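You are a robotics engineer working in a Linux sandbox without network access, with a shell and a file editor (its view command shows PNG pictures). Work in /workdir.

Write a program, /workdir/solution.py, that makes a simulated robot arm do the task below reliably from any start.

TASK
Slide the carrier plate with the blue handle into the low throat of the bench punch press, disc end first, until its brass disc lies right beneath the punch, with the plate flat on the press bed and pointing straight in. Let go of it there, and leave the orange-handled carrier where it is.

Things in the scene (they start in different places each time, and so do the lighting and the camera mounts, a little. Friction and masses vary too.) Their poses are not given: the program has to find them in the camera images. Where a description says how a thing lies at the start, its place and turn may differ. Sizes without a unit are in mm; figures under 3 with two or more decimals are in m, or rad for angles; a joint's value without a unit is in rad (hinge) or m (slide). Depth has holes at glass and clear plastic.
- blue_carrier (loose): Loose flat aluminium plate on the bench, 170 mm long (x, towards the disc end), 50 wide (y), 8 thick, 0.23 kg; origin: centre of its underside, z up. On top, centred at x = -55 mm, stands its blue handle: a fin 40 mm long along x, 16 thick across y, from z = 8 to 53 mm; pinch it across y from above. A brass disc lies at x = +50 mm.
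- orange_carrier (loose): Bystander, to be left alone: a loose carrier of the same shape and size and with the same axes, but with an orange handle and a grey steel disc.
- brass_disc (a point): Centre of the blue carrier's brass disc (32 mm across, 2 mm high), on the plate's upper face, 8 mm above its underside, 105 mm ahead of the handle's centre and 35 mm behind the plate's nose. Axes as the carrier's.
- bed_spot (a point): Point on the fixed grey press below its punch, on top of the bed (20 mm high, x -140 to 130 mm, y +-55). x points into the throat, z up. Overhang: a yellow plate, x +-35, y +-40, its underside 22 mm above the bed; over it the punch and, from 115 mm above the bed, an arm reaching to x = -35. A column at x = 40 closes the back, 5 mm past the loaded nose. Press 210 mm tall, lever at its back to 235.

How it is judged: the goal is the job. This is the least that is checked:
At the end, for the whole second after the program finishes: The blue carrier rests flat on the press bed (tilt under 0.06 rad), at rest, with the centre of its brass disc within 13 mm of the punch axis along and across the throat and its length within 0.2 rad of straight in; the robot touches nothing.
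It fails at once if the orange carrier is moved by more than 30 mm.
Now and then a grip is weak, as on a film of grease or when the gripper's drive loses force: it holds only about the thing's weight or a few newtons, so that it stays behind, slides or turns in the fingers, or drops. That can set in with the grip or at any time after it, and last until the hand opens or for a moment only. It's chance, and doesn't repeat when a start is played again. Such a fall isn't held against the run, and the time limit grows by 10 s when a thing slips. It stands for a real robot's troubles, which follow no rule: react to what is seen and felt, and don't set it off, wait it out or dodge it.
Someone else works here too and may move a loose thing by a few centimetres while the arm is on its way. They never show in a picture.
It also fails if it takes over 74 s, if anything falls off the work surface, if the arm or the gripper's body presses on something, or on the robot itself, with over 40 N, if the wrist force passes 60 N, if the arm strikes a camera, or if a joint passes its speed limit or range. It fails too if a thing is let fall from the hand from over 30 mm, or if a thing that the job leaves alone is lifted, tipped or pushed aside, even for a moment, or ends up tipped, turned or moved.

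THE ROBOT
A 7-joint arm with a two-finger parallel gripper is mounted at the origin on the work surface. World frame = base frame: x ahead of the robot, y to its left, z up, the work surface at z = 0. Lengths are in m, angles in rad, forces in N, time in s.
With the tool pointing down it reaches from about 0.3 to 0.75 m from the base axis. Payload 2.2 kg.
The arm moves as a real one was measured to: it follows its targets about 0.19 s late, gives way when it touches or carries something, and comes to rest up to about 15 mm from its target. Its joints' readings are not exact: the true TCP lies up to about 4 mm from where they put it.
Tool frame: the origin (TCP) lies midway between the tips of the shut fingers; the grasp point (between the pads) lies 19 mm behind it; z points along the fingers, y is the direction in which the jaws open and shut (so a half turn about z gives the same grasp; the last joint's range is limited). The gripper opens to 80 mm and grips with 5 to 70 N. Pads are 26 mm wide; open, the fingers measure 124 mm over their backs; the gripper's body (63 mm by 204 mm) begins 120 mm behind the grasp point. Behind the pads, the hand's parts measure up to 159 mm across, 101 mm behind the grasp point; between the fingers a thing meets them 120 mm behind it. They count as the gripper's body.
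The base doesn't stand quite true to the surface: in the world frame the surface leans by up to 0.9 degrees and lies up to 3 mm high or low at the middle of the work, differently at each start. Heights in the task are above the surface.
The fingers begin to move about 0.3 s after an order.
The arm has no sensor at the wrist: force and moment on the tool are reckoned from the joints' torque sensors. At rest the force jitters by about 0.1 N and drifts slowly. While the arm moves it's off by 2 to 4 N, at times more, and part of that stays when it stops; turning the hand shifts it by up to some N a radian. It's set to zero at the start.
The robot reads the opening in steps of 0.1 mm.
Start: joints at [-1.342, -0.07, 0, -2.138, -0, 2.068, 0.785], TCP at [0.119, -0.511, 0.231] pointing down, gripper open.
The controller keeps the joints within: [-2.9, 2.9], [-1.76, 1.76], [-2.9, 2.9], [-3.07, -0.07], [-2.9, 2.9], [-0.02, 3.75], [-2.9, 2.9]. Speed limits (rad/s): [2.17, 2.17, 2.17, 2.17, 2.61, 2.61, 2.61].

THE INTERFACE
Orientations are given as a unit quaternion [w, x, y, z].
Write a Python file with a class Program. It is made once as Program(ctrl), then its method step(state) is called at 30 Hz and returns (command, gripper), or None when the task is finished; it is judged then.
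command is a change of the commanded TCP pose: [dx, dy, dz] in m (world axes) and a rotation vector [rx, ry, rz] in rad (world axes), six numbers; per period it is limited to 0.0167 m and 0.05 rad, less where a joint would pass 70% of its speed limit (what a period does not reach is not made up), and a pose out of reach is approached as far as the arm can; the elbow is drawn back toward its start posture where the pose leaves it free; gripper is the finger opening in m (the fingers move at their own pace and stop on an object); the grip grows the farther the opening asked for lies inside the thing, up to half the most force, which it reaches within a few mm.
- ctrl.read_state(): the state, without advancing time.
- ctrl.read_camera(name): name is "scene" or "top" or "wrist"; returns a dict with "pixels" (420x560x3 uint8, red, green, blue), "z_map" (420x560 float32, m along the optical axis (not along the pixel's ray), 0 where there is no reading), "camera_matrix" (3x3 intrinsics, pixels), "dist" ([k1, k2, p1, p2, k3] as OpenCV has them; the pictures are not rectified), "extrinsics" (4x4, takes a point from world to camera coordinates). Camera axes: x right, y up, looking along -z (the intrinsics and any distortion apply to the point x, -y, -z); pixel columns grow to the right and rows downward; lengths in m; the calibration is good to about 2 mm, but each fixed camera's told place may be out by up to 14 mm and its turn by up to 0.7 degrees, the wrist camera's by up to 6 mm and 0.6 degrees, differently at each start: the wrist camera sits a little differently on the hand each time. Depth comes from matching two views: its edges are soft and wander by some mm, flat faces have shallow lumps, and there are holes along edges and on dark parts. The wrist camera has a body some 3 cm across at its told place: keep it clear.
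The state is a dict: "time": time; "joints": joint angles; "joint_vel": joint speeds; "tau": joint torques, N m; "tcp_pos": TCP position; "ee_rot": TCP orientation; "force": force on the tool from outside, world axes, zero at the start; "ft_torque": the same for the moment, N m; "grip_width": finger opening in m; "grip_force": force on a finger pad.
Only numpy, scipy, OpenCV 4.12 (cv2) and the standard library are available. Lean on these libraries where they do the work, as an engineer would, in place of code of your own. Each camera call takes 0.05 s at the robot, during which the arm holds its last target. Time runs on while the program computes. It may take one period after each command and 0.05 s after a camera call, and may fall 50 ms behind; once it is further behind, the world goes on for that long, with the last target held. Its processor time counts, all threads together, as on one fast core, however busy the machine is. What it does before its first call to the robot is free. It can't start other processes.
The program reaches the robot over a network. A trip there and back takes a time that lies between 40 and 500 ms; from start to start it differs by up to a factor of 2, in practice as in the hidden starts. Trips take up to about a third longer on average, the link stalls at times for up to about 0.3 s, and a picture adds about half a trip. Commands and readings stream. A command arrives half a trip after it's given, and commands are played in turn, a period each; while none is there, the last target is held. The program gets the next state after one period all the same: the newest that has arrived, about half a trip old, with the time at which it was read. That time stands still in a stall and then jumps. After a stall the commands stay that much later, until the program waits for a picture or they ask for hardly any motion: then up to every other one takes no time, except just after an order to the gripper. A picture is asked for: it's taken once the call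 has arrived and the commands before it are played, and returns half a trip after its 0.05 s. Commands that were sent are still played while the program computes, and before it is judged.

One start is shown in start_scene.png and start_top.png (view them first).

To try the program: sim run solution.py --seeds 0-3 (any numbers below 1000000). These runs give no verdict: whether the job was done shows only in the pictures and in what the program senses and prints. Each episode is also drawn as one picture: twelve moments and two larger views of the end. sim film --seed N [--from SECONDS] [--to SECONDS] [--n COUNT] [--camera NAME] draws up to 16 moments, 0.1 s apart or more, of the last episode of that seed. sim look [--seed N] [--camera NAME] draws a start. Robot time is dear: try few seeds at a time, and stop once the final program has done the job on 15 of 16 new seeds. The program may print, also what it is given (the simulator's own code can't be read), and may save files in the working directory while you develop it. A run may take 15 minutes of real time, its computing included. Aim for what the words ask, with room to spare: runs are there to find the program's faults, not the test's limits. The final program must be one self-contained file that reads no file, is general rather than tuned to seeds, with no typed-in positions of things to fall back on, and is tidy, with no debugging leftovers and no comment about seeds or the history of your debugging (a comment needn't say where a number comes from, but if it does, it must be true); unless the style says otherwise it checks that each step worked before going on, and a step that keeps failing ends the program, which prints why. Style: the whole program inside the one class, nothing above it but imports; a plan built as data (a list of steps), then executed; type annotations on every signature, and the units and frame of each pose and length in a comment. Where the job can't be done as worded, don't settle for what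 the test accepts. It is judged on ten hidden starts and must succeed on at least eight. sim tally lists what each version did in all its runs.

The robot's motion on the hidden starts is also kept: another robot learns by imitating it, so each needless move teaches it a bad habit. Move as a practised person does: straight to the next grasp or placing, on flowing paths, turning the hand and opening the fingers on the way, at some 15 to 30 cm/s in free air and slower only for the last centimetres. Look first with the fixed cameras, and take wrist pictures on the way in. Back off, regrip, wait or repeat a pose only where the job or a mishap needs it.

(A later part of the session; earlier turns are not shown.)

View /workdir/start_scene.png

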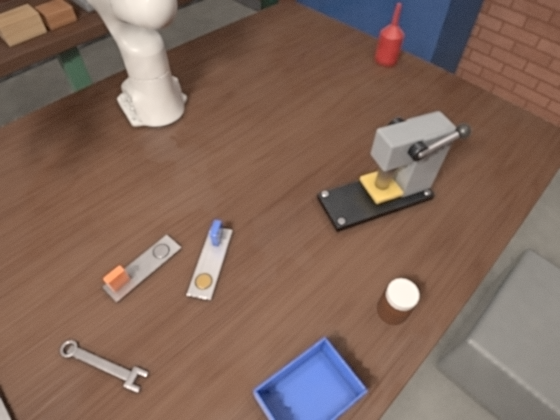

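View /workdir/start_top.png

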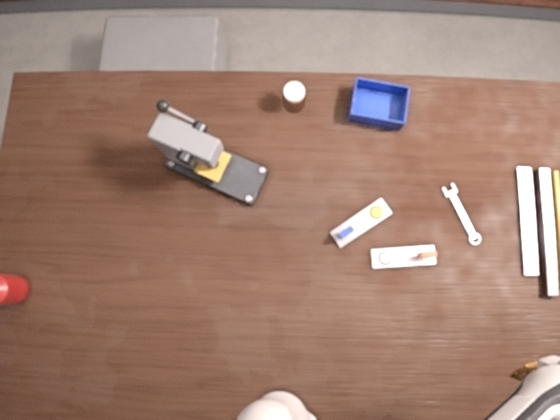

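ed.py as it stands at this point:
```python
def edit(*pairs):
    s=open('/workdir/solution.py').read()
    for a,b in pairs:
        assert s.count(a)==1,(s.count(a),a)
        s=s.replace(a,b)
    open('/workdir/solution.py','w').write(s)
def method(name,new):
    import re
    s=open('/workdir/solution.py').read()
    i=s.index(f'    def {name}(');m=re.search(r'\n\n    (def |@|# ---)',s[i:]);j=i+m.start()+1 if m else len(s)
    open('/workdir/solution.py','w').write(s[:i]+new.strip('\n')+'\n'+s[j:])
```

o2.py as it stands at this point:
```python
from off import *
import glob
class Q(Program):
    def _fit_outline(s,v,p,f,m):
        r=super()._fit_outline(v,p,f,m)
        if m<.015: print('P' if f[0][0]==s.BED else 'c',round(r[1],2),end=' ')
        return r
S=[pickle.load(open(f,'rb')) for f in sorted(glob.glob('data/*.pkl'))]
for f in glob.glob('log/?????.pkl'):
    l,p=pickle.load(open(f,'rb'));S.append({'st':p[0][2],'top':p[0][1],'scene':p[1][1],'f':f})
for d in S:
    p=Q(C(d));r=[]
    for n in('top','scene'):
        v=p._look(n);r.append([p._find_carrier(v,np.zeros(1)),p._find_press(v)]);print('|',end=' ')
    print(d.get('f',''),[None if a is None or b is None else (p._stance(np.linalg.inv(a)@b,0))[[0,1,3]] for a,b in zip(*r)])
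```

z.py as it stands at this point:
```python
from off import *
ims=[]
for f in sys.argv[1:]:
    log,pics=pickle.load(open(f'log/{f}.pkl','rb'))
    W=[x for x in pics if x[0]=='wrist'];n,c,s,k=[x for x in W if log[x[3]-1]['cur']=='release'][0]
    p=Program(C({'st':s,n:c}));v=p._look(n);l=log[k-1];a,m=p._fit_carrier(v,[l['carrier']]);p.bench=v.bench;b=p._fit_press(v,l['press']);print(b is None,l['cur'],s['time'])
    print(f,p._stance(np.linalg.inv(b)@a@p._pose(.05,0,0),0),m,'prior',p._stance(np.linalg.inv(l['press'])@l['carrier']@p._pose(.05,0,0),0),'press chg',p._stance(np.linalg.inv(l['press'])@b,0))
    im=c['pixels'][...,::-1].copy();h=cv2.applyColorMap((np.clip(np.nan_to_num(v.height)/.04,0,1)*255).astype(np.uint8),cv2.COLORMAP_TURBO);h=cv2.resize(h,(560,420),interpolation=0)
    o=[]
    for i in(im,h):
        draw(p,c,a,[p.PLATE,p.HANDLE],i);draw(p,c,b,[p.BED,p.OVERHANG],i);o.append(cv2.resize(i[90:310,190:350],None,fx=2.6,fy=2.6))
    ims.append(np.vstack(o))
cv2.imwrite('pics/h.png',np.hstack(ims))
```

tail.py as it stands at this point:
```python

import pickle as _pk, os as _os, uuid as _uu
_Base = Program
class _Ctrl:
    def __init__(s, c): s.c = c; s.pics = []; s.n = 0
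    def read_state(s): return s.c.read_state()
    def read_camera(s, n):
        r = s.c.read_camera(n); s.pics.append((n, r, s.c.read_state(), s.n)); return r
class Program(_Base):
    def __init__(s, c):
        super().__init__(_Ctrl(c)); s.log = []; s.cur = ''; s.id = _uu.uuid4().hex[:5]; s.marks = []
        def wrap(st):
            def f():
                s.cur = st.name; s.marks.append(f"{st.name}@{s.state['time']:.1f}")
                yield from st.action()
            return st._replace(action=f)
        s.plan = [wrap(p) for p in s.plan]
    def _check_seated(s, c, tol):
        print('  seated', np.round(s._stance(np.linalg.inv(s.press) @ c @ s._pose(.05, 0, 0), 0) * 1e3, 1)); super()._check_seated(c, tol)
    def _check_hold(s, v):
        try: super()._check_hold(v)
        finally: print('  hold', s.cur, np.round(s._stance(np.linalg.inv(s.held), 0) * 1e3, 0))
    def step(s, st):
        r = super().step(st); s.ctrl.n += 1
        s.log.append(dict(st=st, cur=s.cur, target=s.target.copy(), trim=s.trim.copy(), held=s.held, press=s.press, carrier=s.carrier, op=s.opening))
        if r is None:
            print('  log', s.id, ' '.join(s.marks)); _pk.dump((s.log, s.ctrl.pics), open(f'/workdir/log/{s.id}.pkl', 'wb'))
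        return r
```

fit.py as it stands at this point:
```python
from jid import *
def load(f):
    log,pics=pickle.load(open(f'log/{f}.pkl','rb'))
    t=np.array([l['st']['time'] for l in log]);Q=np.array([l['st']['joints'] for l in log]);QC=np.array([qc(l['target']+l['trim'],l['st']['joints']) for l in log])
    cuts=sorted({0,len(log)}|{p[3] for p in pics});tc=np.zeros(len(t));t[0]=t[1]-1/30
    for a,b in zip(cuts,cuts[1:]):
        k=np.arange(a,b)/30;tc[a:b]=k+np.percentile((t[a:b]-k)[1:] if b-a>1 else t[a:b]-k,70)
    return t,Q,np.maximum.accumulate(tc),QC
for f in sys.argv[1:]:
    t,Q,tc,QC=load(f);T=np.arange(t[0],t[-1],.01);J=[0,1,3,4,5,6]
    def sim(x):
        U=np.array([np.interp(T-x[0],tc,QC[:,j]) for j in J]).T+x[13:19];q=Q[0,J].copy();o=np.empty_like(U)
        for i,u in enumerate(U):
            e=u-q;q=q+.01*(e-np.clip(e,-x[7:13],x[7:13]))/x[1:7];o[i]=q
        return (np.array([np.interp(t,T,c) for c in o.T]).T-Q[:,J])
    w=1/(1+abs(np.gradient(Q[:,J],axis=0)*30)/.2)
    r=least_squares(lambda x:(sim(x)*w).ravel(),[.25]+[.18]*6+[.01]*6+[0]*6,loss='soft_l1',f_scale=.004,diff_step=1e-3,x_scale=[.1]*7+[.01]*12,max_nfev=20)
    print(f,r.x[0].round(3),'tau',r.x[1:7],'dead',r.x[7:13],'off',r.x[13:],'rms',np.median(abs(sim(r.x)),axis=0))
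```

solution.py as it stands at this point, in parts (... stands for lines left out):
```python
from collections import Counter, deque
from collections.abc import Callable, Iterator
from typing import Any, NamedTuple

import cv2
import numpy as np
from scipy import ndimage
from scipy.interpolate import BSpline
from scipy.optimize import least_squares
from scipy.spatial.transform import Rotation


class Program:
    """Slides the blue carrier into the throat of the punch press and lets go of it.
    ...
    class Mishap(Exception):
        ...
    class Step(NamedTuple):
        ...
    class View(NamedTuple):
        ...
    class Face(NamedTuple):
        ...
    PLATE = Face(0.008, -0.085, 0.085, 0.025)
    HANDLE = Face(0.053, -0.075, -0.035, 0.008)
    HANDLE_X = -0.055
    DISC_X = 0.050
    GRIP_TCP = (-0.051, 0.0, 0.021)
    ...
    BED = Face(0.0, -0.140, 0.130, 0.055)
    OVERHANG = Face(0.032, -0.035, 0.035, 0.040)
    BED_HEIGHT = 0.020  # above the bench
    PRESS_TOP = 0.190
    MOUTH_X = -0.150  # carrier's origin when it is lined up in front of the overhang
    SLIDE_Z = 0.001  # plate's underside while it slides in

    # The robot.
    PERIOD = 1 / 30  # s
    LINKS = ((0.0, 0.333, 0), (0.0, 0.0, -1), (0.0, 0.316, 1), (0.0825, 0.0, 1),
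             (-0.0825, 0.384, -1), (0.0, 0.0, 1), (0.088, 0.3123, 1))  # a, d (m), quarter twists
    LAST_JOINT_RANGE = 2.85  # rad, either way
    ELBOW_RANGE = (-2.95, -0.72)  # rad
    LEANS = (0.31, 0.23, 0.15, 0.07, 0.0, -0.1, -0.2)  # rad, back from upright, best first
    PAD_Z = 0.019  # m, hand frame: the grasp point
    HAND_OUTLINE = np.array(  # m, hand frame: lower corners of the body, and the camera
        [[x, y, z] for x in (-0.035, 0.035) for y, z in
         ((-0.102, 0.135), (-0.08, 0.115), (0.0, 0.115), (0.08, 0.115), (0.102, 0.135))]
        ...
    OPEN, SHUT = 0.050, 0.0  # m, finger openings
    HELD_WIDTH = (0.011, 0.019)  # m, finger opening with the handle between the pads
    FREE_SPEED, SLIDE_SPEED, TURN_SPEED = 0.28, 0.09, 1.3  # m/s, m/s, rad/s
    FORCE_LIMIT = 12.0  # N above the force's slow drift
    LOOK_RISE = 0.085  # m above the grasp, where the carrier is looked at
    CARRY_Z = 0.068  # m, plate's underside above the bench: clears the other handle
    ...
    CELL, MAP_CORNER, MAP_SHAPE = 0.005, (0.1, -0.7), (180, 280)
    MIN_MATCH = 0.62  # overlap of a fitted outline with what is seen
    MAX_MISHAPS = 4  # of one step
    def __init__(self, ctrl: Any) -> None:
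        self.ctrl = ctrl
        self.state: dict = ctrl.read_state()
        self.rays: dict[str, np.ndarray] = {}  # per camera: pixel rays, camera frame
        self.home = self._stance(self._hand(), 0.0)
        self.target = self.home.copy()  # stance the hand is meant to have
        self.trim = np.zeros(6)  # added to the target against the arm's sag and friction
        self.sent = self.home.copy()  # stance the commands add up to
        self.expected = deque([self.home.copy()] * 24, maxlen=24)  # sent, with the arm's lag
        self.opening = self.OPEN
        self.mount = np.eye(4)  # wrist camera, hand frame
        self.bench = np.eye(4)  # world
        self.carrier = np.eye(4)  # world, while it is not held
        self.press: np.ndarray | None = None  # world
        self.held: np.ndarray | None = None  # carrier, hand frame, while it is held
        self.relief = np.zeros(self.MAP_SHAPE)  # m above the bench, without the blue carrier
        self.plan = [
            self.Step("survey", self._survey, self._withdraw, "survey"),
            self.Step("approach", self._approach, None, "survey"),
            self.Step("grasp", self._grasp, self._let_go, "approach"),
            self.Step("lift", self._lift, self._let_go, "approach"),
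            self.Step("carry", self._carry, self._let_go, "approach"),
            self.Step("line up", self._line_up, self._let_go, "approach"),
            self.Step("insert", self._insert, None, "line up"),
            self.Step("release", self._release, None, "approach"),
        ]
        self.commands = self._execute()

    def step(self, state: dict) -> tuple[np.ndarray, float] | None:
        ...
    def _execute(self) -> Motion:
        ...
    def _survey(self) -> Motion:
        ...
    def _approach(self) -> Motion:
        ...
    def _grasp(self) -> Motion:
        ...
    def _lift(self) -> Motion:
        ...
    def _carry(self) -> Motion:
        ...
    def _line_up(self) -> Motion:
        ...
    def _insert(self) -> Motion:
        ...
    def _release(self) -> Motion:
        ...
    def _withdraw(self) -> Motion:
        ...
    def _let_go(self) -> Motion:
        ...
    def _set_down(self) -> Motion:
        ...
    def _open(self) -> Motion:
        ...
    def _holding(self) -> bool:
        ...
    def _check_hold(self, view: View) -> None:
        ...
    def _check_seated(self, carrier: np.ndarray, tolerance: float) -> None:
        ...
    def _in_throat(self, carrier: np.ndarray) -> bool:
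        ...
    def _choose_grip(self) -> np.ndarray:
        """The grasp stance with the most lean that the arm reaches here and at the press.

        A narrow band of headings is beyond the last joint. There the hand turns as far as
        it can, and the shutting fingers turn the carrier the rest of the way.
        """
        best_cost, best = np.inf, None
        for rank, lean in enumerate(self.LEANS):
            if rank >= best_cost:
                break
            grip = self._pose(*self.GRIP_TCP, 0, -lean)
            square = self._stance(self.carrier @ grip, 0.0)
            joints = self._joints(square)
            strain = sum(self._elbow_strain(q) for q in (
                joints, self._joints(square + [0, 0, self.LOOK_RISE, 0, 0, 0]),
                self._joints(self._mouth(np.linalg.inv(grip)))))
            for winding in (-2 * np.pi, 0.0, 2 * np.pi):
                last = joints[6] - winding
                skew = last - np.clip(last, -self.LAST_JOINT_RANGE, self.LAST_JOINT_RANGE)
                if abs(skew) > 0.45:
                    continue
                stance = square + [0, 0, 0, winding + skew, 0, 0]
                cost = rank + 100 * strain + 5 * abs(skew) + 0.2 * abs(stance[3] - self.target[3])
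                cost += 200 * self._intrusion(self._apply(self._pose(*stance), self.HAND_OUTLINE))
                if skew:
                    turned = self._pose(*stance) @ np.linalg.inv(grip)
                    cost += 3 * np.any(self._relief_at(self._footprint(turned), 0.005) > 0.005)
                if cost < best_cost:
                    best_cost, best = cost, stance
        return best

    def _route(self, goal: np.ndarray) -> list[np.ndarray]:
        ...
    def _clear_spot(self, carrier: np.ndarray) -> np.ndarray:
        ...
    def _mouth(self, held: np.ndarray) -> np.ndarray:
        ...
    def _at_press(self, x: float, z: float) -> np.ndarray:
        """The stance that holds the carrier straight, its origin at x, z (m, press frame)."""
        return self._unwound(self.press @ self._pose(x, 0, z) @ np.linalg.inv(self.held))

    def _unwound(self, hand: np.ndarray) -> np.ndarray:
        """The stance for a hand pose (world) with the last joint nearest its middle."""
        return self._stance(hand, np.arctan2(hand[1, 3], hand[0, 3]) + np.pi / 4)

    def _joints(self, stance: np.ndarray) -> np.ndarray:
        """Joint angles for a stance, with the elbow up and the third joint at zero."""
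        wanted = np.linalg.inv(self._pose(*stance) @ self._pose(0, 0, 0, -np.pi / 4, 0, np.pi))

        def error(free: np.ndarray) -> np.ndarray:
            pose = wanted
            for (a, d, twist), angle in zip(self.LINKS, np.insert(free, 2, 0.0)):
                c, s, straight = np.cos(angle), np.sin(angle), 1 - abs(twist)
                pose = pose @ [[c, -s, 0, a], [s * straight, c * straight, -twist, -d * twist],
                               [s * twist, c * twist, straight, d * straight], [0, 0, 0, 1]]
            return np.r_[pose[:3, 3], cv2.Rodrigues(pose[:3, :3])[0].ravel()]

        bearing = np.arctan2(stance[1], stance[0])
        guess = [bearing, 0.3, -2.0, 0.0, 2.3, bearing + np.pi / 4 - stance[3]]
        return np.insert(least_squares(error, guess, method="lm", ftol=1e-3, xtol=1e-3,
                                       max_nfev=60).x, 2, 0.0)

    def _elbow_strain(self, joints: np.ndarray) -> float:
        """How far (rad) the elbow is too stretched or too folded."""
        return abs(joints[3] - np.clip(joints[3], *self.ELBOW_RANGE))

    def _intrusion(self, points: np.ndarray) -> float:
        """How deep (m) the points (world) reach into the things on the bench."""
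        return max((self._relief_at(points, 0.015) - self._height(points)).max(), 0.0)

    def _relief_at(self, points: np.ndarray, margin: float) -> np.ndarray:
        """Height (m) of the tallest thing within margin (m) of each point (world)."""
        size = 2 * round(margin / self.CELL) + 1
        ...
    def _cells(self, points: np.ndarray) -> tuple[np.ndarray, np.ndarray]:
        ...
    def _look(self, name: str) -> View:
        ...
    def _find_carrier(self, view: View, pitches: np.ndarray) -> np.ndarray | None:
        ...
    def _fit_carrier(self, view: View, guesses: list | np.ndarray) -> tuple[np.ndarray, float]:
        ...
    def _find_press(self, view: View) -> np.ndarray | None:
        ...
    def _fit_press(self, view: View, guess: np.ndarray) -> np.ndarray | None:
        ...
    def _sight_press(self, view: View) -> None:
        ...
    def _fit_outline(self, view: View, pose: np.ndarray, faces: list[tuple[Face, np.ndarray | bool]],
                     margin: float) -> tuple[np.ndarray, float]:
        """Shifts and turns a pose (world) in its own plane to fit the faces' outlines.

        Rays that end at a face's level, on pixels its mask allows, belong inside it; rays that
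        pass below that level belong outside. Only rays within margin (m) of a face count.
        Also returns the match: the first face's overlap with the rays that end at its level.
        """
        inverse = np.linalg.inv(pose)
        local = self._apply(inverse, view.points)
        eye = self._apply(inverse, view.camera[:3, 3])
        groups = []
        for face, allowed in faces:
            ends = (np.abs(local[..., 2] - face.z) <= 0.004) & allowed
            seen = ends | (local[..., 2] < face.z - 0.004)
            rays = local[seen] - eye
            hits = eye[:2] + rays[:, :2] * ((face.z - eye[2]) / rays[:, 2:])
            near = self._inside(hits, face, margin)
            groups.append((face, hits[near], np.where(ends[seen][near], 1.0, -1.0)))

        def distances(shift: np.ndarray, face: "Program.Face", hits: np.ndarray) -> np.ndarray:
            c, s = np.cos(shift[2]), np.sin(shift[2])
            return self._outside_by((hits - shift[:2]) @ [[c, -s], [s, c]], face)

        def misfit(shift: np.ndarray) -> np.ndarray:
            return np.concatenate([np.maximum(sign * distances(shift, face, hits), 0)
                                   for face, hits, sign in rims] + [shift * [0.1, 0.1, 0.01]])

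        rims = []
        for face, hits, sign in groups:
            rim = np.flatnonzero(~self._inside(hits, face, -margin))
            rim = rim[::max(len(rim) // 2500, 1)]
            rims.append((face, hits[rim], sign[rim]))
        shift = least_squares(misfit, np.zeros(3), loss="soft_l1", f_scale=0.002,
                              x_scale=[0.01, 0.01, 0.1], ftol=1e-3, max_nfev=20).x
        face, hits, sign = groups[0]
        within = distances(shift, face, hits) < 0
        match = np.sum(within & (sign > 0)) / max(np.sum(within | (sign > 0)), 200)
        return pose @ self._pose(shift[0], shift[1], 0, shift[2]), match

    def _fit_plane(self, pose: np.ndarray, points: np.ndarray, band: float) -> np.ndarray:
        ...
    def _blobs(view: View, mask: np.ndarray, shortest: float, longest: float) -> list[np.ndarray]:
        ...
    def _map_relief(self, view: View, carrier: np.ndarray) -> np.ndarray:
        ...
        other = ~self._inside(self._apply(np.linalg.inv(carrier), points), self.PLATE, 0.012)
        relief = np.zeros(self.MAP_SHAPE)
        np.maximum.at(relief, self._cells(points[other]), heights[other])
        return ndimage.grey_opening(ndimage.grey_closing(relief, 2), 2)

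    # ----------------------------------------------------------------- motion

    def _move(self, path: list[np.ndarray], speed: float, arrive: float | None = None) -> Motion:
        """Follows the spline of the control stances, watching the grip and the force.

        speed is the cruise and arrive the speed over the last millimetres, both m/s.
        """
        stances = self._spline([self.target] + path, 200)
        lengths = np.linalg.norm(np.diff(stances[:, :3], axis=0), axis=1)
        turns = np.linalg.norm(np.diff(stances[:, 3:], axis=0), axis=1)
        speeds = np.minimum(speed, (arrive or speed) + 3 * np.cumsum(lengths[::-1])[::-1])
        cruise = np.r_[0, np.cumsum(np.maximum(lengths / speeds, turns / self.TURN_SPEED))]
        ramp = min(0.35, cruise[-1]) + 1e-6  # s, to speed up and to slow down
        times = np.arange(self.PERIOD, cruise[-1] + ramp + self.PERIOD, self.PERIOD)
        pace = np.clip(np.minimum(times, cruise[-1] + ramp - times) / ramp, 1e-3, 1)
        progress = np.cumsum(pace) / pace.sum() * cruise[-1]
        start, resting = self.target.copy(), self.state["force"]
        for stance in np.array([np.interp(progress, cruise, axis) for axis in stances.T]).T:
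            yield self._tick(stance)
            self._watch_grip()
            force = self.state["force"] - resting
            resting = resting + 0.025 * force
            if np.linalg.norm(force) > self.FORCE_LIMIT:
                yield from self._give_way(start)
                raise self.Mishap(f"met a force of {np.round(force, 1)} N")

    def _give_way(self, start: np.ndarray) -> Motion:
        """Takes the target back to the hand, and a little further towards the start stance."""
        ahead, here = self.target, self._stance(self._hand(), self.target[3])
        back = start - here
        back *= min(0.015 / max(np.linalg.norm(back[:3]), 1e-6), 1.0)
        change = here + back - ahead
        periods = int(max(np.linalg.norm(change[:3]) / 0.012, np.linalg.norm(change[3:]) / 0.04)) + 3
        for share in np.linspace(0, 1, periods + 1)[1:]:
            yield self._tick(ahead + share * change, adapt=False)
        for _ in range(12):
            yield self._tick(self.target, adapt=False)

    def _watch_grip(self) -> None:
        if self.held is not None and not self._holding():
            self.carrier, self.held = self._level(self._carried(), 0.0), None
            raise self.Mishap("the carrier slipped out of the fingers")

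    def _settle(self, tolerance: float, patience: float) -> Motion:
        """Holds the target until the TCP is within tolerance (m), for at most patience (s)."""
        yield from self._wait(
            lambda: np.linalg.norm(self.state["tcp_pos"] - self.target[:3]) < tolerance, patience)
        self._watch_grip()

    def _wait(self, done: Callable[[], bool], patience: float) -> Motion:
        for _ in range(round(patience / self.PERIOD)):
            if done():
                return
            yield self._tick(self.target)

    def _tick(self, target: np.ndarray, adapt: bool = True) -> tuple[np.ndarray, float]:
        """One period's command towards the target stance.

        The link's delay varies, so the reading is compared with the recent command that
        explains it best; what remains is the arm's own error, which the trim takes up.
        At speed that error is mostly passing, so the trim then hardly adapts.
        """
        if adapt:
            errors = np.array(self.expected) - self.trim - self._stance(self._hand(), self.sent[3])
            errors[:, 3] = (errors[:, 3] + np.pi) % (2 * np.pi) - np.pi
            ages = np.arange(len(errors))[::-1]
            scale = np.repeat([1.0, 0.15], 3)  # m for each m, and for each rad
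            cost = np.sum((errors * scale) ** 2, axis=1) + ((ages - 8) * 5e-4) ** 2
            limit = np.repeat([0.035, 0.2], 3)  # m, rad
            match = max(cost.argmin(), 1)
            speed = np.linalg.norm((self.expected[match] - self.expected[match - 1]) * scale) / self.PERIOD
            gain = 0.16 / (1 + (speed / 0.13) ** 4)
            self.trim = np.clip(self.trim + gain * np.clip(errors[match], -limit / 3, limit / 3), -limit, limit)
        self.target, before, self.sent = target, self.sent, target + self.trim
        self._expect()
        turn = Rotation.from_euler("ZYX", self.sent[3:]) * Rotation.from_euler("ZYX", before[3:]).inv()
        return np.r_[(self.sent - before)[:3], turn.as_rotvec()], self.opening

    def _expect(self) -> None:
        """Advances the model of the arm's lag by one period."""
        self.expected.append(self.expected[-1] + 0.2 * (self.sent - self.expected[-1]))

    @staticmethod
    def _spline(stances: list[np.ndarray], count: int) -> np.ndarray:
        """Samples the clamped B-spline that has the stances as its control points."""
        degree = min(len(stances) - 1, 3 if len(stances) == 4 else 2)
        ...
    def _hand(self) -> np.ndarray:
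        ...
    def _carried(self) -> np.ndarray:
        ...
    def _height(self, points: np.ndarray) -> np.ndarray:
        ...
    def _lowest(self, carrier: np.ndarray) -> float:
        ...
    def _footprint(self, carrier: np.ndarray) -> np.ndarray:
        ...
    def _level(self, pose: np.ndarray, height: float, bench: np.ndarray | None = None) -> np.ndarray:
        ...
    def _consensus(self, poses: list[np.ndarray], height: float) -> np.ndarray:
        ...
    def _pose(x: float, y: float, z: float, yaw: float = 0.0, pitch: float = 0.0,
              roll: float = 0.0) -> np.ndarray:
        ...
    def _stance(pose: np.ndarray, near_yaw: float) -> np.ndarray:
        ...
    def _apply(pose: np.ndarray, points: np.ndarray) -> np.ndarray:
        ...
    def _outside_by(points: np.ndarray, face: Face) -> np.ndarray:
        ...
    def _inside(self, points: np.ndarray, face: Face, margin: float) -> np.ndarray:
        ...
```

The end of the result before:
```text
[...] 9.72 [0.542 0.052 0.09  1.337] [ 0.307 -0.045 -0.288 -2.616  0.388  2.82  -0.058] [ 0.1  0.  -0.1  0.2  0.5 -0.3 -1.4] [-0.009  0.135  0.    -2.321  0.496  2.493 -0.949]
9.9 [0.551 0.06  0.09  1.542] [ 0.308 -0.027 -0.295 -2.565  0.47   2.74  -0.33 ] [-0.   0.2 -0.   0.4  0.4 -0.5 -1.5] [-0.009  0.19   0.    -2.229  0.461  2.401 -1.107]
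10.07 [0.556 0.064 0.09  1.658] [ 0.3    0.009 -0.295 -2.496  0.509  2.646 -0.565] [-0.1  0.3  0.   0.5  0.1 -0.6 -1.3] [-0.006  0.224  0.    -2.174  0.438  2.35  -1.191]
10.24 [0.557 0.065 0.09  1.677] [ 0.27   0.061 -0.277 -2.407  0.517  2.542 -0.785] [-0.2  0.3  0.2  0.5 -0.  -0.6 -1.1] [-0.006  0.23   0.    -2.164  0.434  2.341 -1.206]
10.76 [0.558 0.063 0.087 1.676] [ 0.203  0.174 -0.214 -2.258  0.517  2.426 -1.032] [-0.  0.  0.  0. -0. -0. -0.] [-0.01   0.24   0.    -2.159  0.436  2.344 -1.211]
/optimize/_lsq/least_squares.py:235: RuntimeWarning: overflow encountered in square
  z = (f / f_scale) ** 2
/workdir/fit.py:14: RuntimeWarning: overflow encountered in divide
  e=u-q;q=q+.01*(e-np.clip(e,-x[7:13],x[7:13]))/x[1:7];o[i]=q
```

```bash
cd /workdir; sed -i "s/for x in W if/for x in W[1:] if/; s/;print(b is None.*//" z.py; python3 z.py 7c5ad 10caf aa362 a08f5
```

View /workdir/pics/h.png

```text
7c5ad [-0.001 -0.014  0.    -0.107 -0.006  0.002] 0.8996937212863706 prior [-0.001 -0.004  0.004 -0.022 -0.018  0.002] press chg [ 0.002 -0.    -0.     0.002  0.002  0.   ]
10caf [ 0.001 -0.011  0.    -0.038 -0.004 -0.   ] 0.9126637554585153 prior [-0.001 -0.001  0.003 -0.008 -0.019 -0.001] press chg [ 0.002  0.002  0.001  0.006 -0.001  0.001]
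aa362 [ 0.    -0.005 -0.    -0.018 -0.003  0.   ] 0.966984592809978 prior [-0.     0.001  0.002 -0.006 -0.011 -0.002] press chg [ 0.001  0.001  0.001  0.005 -0.002 -0.   ]
a08f5 [-0.001 -0.005  0.    -0.005 -0.005 -0.005] 0.9641744548286605 prior [-0.002  0.001  0.002 -0.005 -0.009 -0.002] press chg [ 0.001  0.001  0.001  0.001 -0.001 -0.   ]
```

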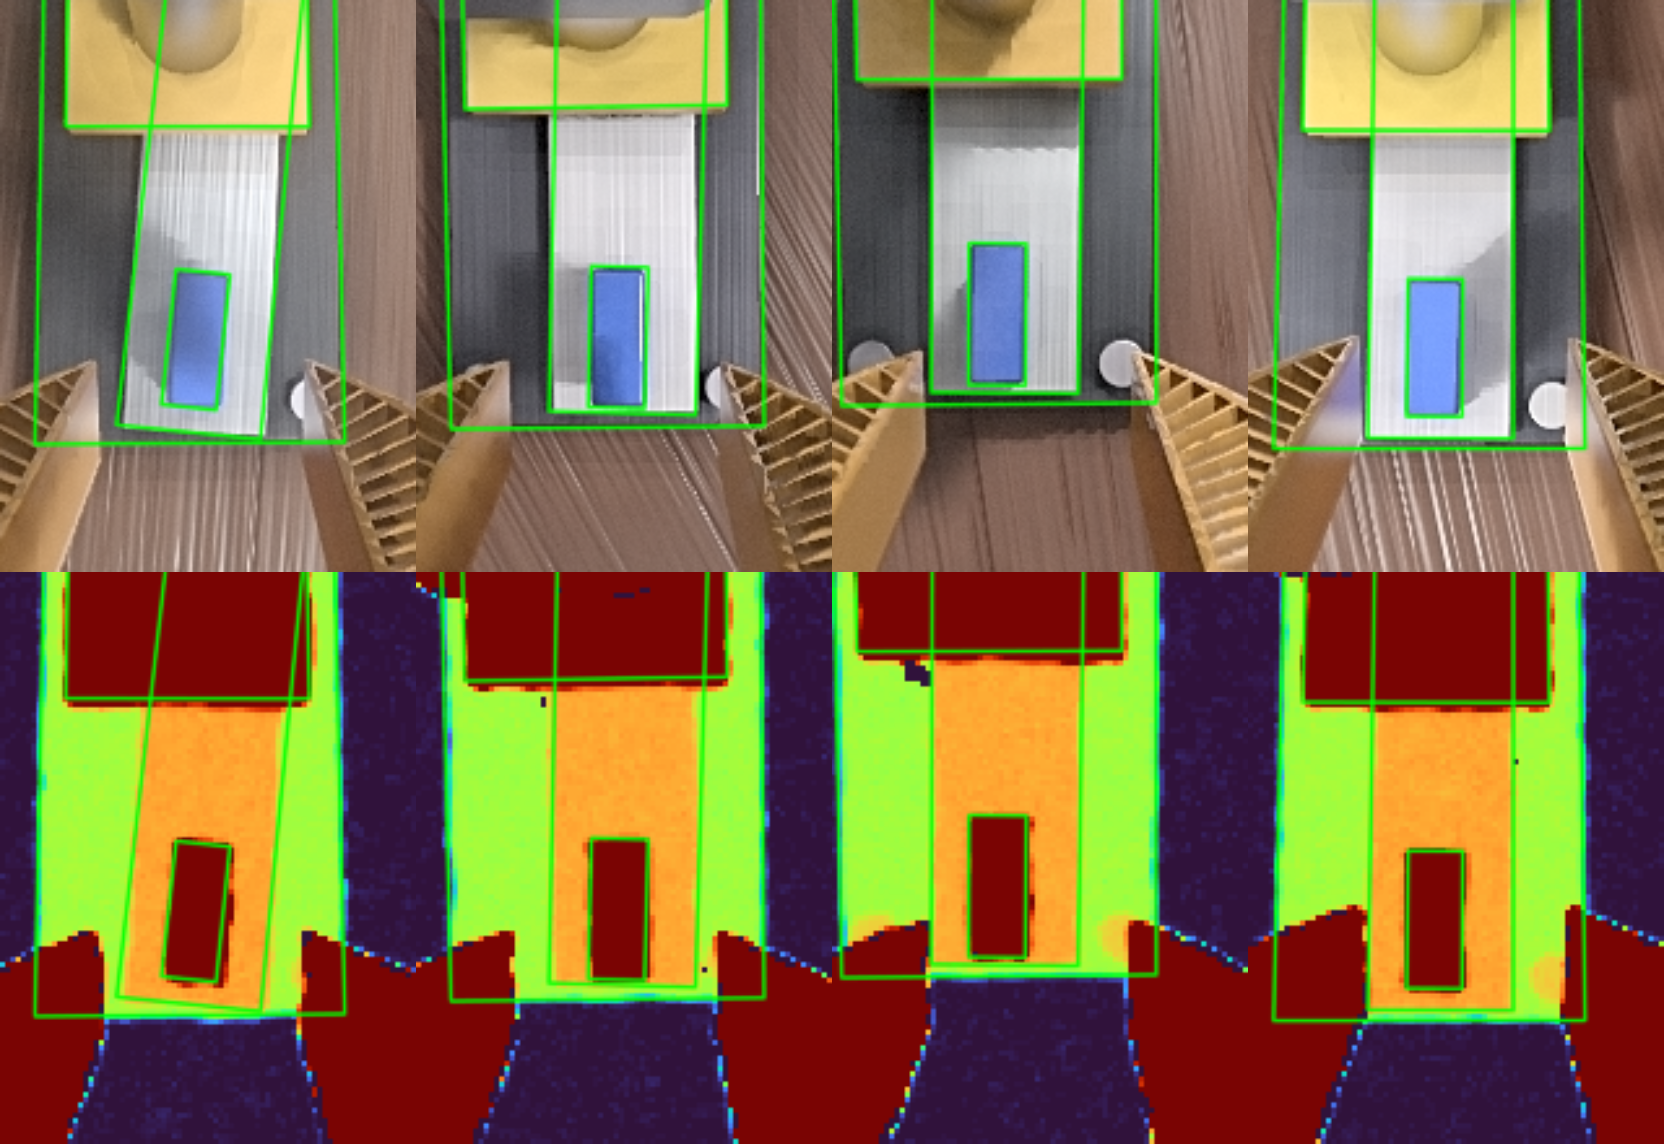

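```bash
cd /workdir; python3 - <<'E'
from ed import *
edit(('''            ends = (np.abs(local[..., 2] - face.z) <= 0.004) & allowed
            seen = ends | (local[..., 2] < face.z - 0.004)
''','''            ends = (np.abs(local[..., 2] - face.z) <= 0.004) & allowed
            hidden = cv2.dilate((local[..., 2] > face.z + 0.008).astype(np.uint8), np.ones((5, 5)))
            seen = (ends | (local[..., 2] < face.z - 0.004)) & (hidden == 0)
'''),
('loss="soft_l1", f_scale=0.002,','loss="soft_l1", f_scale=margin / 15,'),
('''Only rays within margin (m) of a face count.
''','''Only rays within margin (m) of a face count,
        and none beside something higher, where the depth is blurred.
'''))
method('_joints','''
    def _joints(self, stance: np.ndarray) -> np.ndarray:
        """Joint angles for a stance, with the elbow up and the third joint at zero."""
        wanted = np.linalg.inv(self._pose(*stance))

        def error(free: np.ndarray) -> np.ndarray:
            pose = wanted @ self._forward(np.r_[free[:2], 0.0, free[2:]])
            return np.r_[pose[:3, 3], cv2.Rodrigues(pose[:3, :3])[0].ravel()]

        bearing = np.arctan2(stance[1], stance[0])
        guess = [bearing, 0.3, -2.0, 0.0, 2.3, bearing + np.pi / 4 - stance[3]]
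        return np.insert(least_squares(error, guess, method="lm", ftol=1e-4, xtol=1e-4,
                                       max_nfev=60).x, 2, 0.0)

    def _forward(self, joints: np.ndarray) -> np.ndarray:
        """The hand's pose (world) at the joint angles."""
        pose = np.eye(4)
        for (a, d, twist), angle in zip(self.LINKS, joints - [0, 0, 0, 0, 0, 0, np.pi / 4]):
            c, s, straight = np.cos(angle), np.sin(angle), 1 - abs(twist)
            pose = pose @ [[c, -s, 0, a], [s * straight, c * straight, -twist, -d * twist],
                           [s * twist, c * twist, straight, d * straight], [0, 0, 0, 1]]
        return pose * [1, -1, -1, 1]
''')
method('_move','''
    def _move(self, path: list[np.ndarray], speed: float, arrive: float | None = None) -> Motion:
        """Follows the spline of the control stances, watching the grip and the force.

        speed is the cruise and arrive the speed over the last millimetres, both m/s.
        """
        start, resting = self.target, self.state["force"]
        for stance, joints in zip(*self._schedule([start] + path, speed, arrive or speed)):
            self._lead_friction(joints)
            yield self._tick(stance)
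            self._watch_grip()
            force = self.state["force"] - resting
            resting = resting + 0.025 * force
            if np.linalg.norm(force) > self.FORCE_LIMIT:
                yield from self._give_way(start)
                raise self.Mishap(f"met a force of {np.round(force, 1)} N")

    def _schedule(self, path: list[np.ndarray], speed: float,
                  arrive: float) -> tuple[np.ndarray, np.ndarray]:
        """Stances and joint angles along the path, one a period, within all speed limits."""
        stances = self._spline(path, 201)
        joints = CubicSpline(np.arange(0, 201, 20),
                             [self._joints(stance) for stance in stances[::20]])(np.arange(201))
        lengths = np.linalg.norm(np.diff(stances[:, :3], axis=0), axis=1)
        cruise = np.r_[0, np.cumsum(np.max([
            lengths / np.minimum(speed, arrive + 3 * np.cumsum(lengths[::-1])[::-1]),
            np.linalg.norm(np.diff(stances[:, 3:], axis=0), axis=1) / self.TURN_SPEED,
            np.max(np.abs(np.diff(joints, axis=0)) / self.JOINT_SPEEDS, axis=1)], axis=0))]
        ramp = min(0.3, cruise[-1]) + 1e-6  # s, to speed up and to slow down
        times = np.arange(self.PERIOD, cruise[-1] + ramp + self.PERIOD, self.PERIOD)
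        pace = np.clip(np.minimum(times, cruise[-1] + ramp - times) / ramp, 1e-3, 1)
        progress = np.cumsum(pace) / pace.sum() * cruise[-1]
        timed = np.array([np.interp(progress, cruise, axis) for axis in np.c_[stances, joints].T]).T
        return timed[:, :6], timed[:, 6:]

    def _lead_friction(self, joints: np.ndarray) -> None:
        """Friction leaves each joint behind its target, so the target is set that much ahead."""
        self.slack = np.clip(self.slack + 1.5 * (joints - self.joints), -self.FRICTION, self.FRICTION)
        self.joints = joints
        plain = self._stance(self._forward(joints), 0.0)
        self.lead = self._stance(self._forward(joints + self.slack), plain[3]) - plain
''')
method('_tick','''
    def _tick(self, target: np.ndarray, adapt: bool = True) -> tuple[np.ndarray, float]:
        """One period's command towards the target stance."""
        if adapt:
            self._adapt_trim()
        self.target, before, self.sent = target, self.sent, target + self.trim + self.lead
        self._expect()
        turn = self._pose(*self.sent)[:3, :3] @ self._pose(*before)[:3, :3].T
        return np.r_[(self.sent - before)[:3], Rotation.from_matrix(turn).as_rotvec()], self.opening

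    def _adapt_trim(self) -> None:
        """Lets the trim take up the arm's lasting error.

        The link's delay varies, so the reading is compared with the recent command that
        explains it best. At speed the error is mostly passing, and the trim hardly adapts.
        """
        scale = np.repeat([1.0, 0.15], 3)  # m for each m, and for each rad
        limit = np.repeat([0.035, 0.3], 3)  # m, rad
        errors = np.array(self.expected) - self.trim - self._stance(self._hand(), self.sent[3])
        ages = np.arange(len(errors))[::-1]
        match = max(np.argmin(np.sum((errors * scale) ** 2, axis=1) + ((ages - 9) * 5e-4) ** 2), 1)
        speed = np.linalg.norm((self.expected[match] - self.expected[match - 1]) * scale) / self.PERIOD
        gain = 0.1 / (1 + (speed / 0.13) ** 4)
        self.trim = np.clip(self.trim + gain * np.clip(errors[match], -limit / 3, limit / 3),
                            -limit, limit)
''')
edit(('self.expected[-1] + 0.2 * (self.sent - self.expected[-1]))','self.expected[-1] + 0.13 * (self.target + self.trim - self.expected[-1]))'),
('import BSpline','import BSpline, CubicSpline'),
('''    LAST_JOINT_RANGE''','''    JOINT_SPEEDS = np.array([1.25, 1.25, 1.25, 1.25, 1.5, 1.5, 1.5])  # rad/s
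    FRICTION = np.array([0.01, 0.013, 0.0, 0.013, 0.032, 0.018, 0.018])  # rad of lag at rest
    LAST_JOINT_RANGE'''),
('''        self.trim = np.zeros(6)  # added to the target against the arm's sag and friction
''','''        self.trim = np.zeros(6)  # added to the target against the arm's lasting error
        self.lead = np.zeros(6)  # added to the target against friction
        self.slack = np.zeros(7)  # the same for each joint, rad
        self.joints = self._joints(self.home)  # rad, for the target
'''),
('# sent, with the arm\'s lag','# recent stances, lag included'))
E
python3 z.py 7c5ad 10caf aa362 a08f5 49e59 8b418; python3 o2.py; sed -i "s/trim=s.trim.copy(),/trim=s.trim.copy(), lead=s.lead.copy(),/" tail.py;  sed -i "s/l\['target'\]+l\['trim'\]/l['target']+l['trim']+l.get('lead',0)/" jid.py fit.py
```

```text
7c5ad [-0.001 -0.009  0.    -0.049 -0.005  0.003] 0.9733201581027668 prior [-0.001 -0.004  0.004 -0.022 -0.018  0.002] press chg [ 0.002 -0.    -0.     0.003  0.002  0.   ]
10caf [ 0.001 -0.007  0.    -0.002 -0.002 -0.003] 0.9610507246376812 prior [-0.001 -0.001  0.003 -0.008 -0.019 -0.001] press chg [ 0.002  0.002  0.001  0.009 -0.001  0.001]
aa362 [ 0.    -0.003 -0.    -0.001 -0.002  0.002] 0.9681133746678476 prior [-0.     0.001  0.002 -0.006 -0.011 -0.002] press chg [ 0.001  0.001  0.001  0.005 -0.002 -0.   ]
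a08f5 [-0.001 -0.004  0.     0.003 -0.005 -0.005] 0.9616141732283464 prior [-0.002  0.001  0.002 -0.005 -0.009 -0.002] press chg [ 0.001  0.001  0.001  0.001 -0.001 -0.   ]
49e59 [-0.001 -0.003  0.    -0.007 -0.004 -0.   ] 0.9555774925962488 prior [-0.002 -0.003  0.    -0.006 -0.003 -0.001] press chg [ 0.     0.001 -0.     0.011  0.001  0.   ]
8b418 [-0.003 -0.003  0.     0.003 -0.004  0.003] 0.9361702127659575 prior [-0.002 -0.004  0.    -0.007 -0.003 -0.   ] press chg [ 0.001 -0.    -0.     0.006  0.001  0.   ]
c 0.84 P 0.88 | c 0.9 P 0.25 P 0.93 |  [array([ 0.011,  0.002, -0.009]), array([-0.005,  0.014,  0.029])]
c 0.76 P 0.85 | c 0.91 P 0.95 |  [array([0.006, 0.008, 0.033]), array([-0.008,  0.002,  0.052])]
c 0.84 P 0.86 | c 0.92 P 0.94 |  [array([-0.022, -0.015, -0.073]), array([-0.021, -0.01 ,  0.01 ])]
c 0.76 P 0.87 | c 0.93 P 0.95 |  [array([-0.001, -0.015, -0.08 ]), array([0.006, 0.004, 0.055])]
c 0.84 P 0.82 | c 0.93 P 0.2 P 0.95 |  [array([-0.008, -0.005,  0.021]), array([0.006, 0.007, 0.043])]
c 0.81 P 0.86 | c 0.94 P 0.24 P 0.96 |  [array([-0.003, -0.008,  0.01 ]), array([-0.004, -0.   ,  0.047])]
c 0.83 P 0.84 | c 0.89 P 0.95 |  [array([ 0.006, -0.006,  0.057]), array([-0.001, -0.   ,  0.031])]
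c 0.79 P 0.88 | c 0.93 P 0.91 |  [array([ 0.001, -0.004,  0.019]), array([-0.007,  0.007,  0.092])]
c 0.69 c 0.83 P 0.9 | c 0.92 P 0.24 P 0.95 | log/10caf.pkl [array([ 0.003, -0.012,  0.012]), array([0.002, 0.01 , 0.032])]
c 0.84 P 0.88 | c 0.88 P 0.2 P 0.94 | log/8b418.pkl [array([0.011, 0.003, 0.003]), array([-0.006,  0.014,  0.031])]
c 0.81 P 0.91 | c 0.93 P 0.25 P 0.94 | log/a08f5.pkl [array([ 0.016, -0.001, -0.018]), array([-0.02 ,  0.016,  0.054])]
c 0.84 P 0.86 | c 0.93 P 0.95 | log/a221c.pkl [array([-0.022, -0.015, -0.077]), array([-0.019, -0.01 ,  0.004])]
c 0.76 P 0.85 | c 0.92 P 0.22 P 0.95 | log/49e59.pkl [array([0.006, 0.008, 0.013]), array([-0.009,  0.002,  0.045])]
c 0.76 P 0.87 | c 0.92 P 0.96 | log/aa362.pkl [array([-0.001, -0.015, -0.077]), array([0.005, 0.004, 0.044])]
c 0.84 P 0.88 | c 0.92 P 0.26 P 0.94 | log/7c5ad.pkl [array([ 0.008, -0.003, -0.016]), array([-0.012,  0.006,  0.035])]
```

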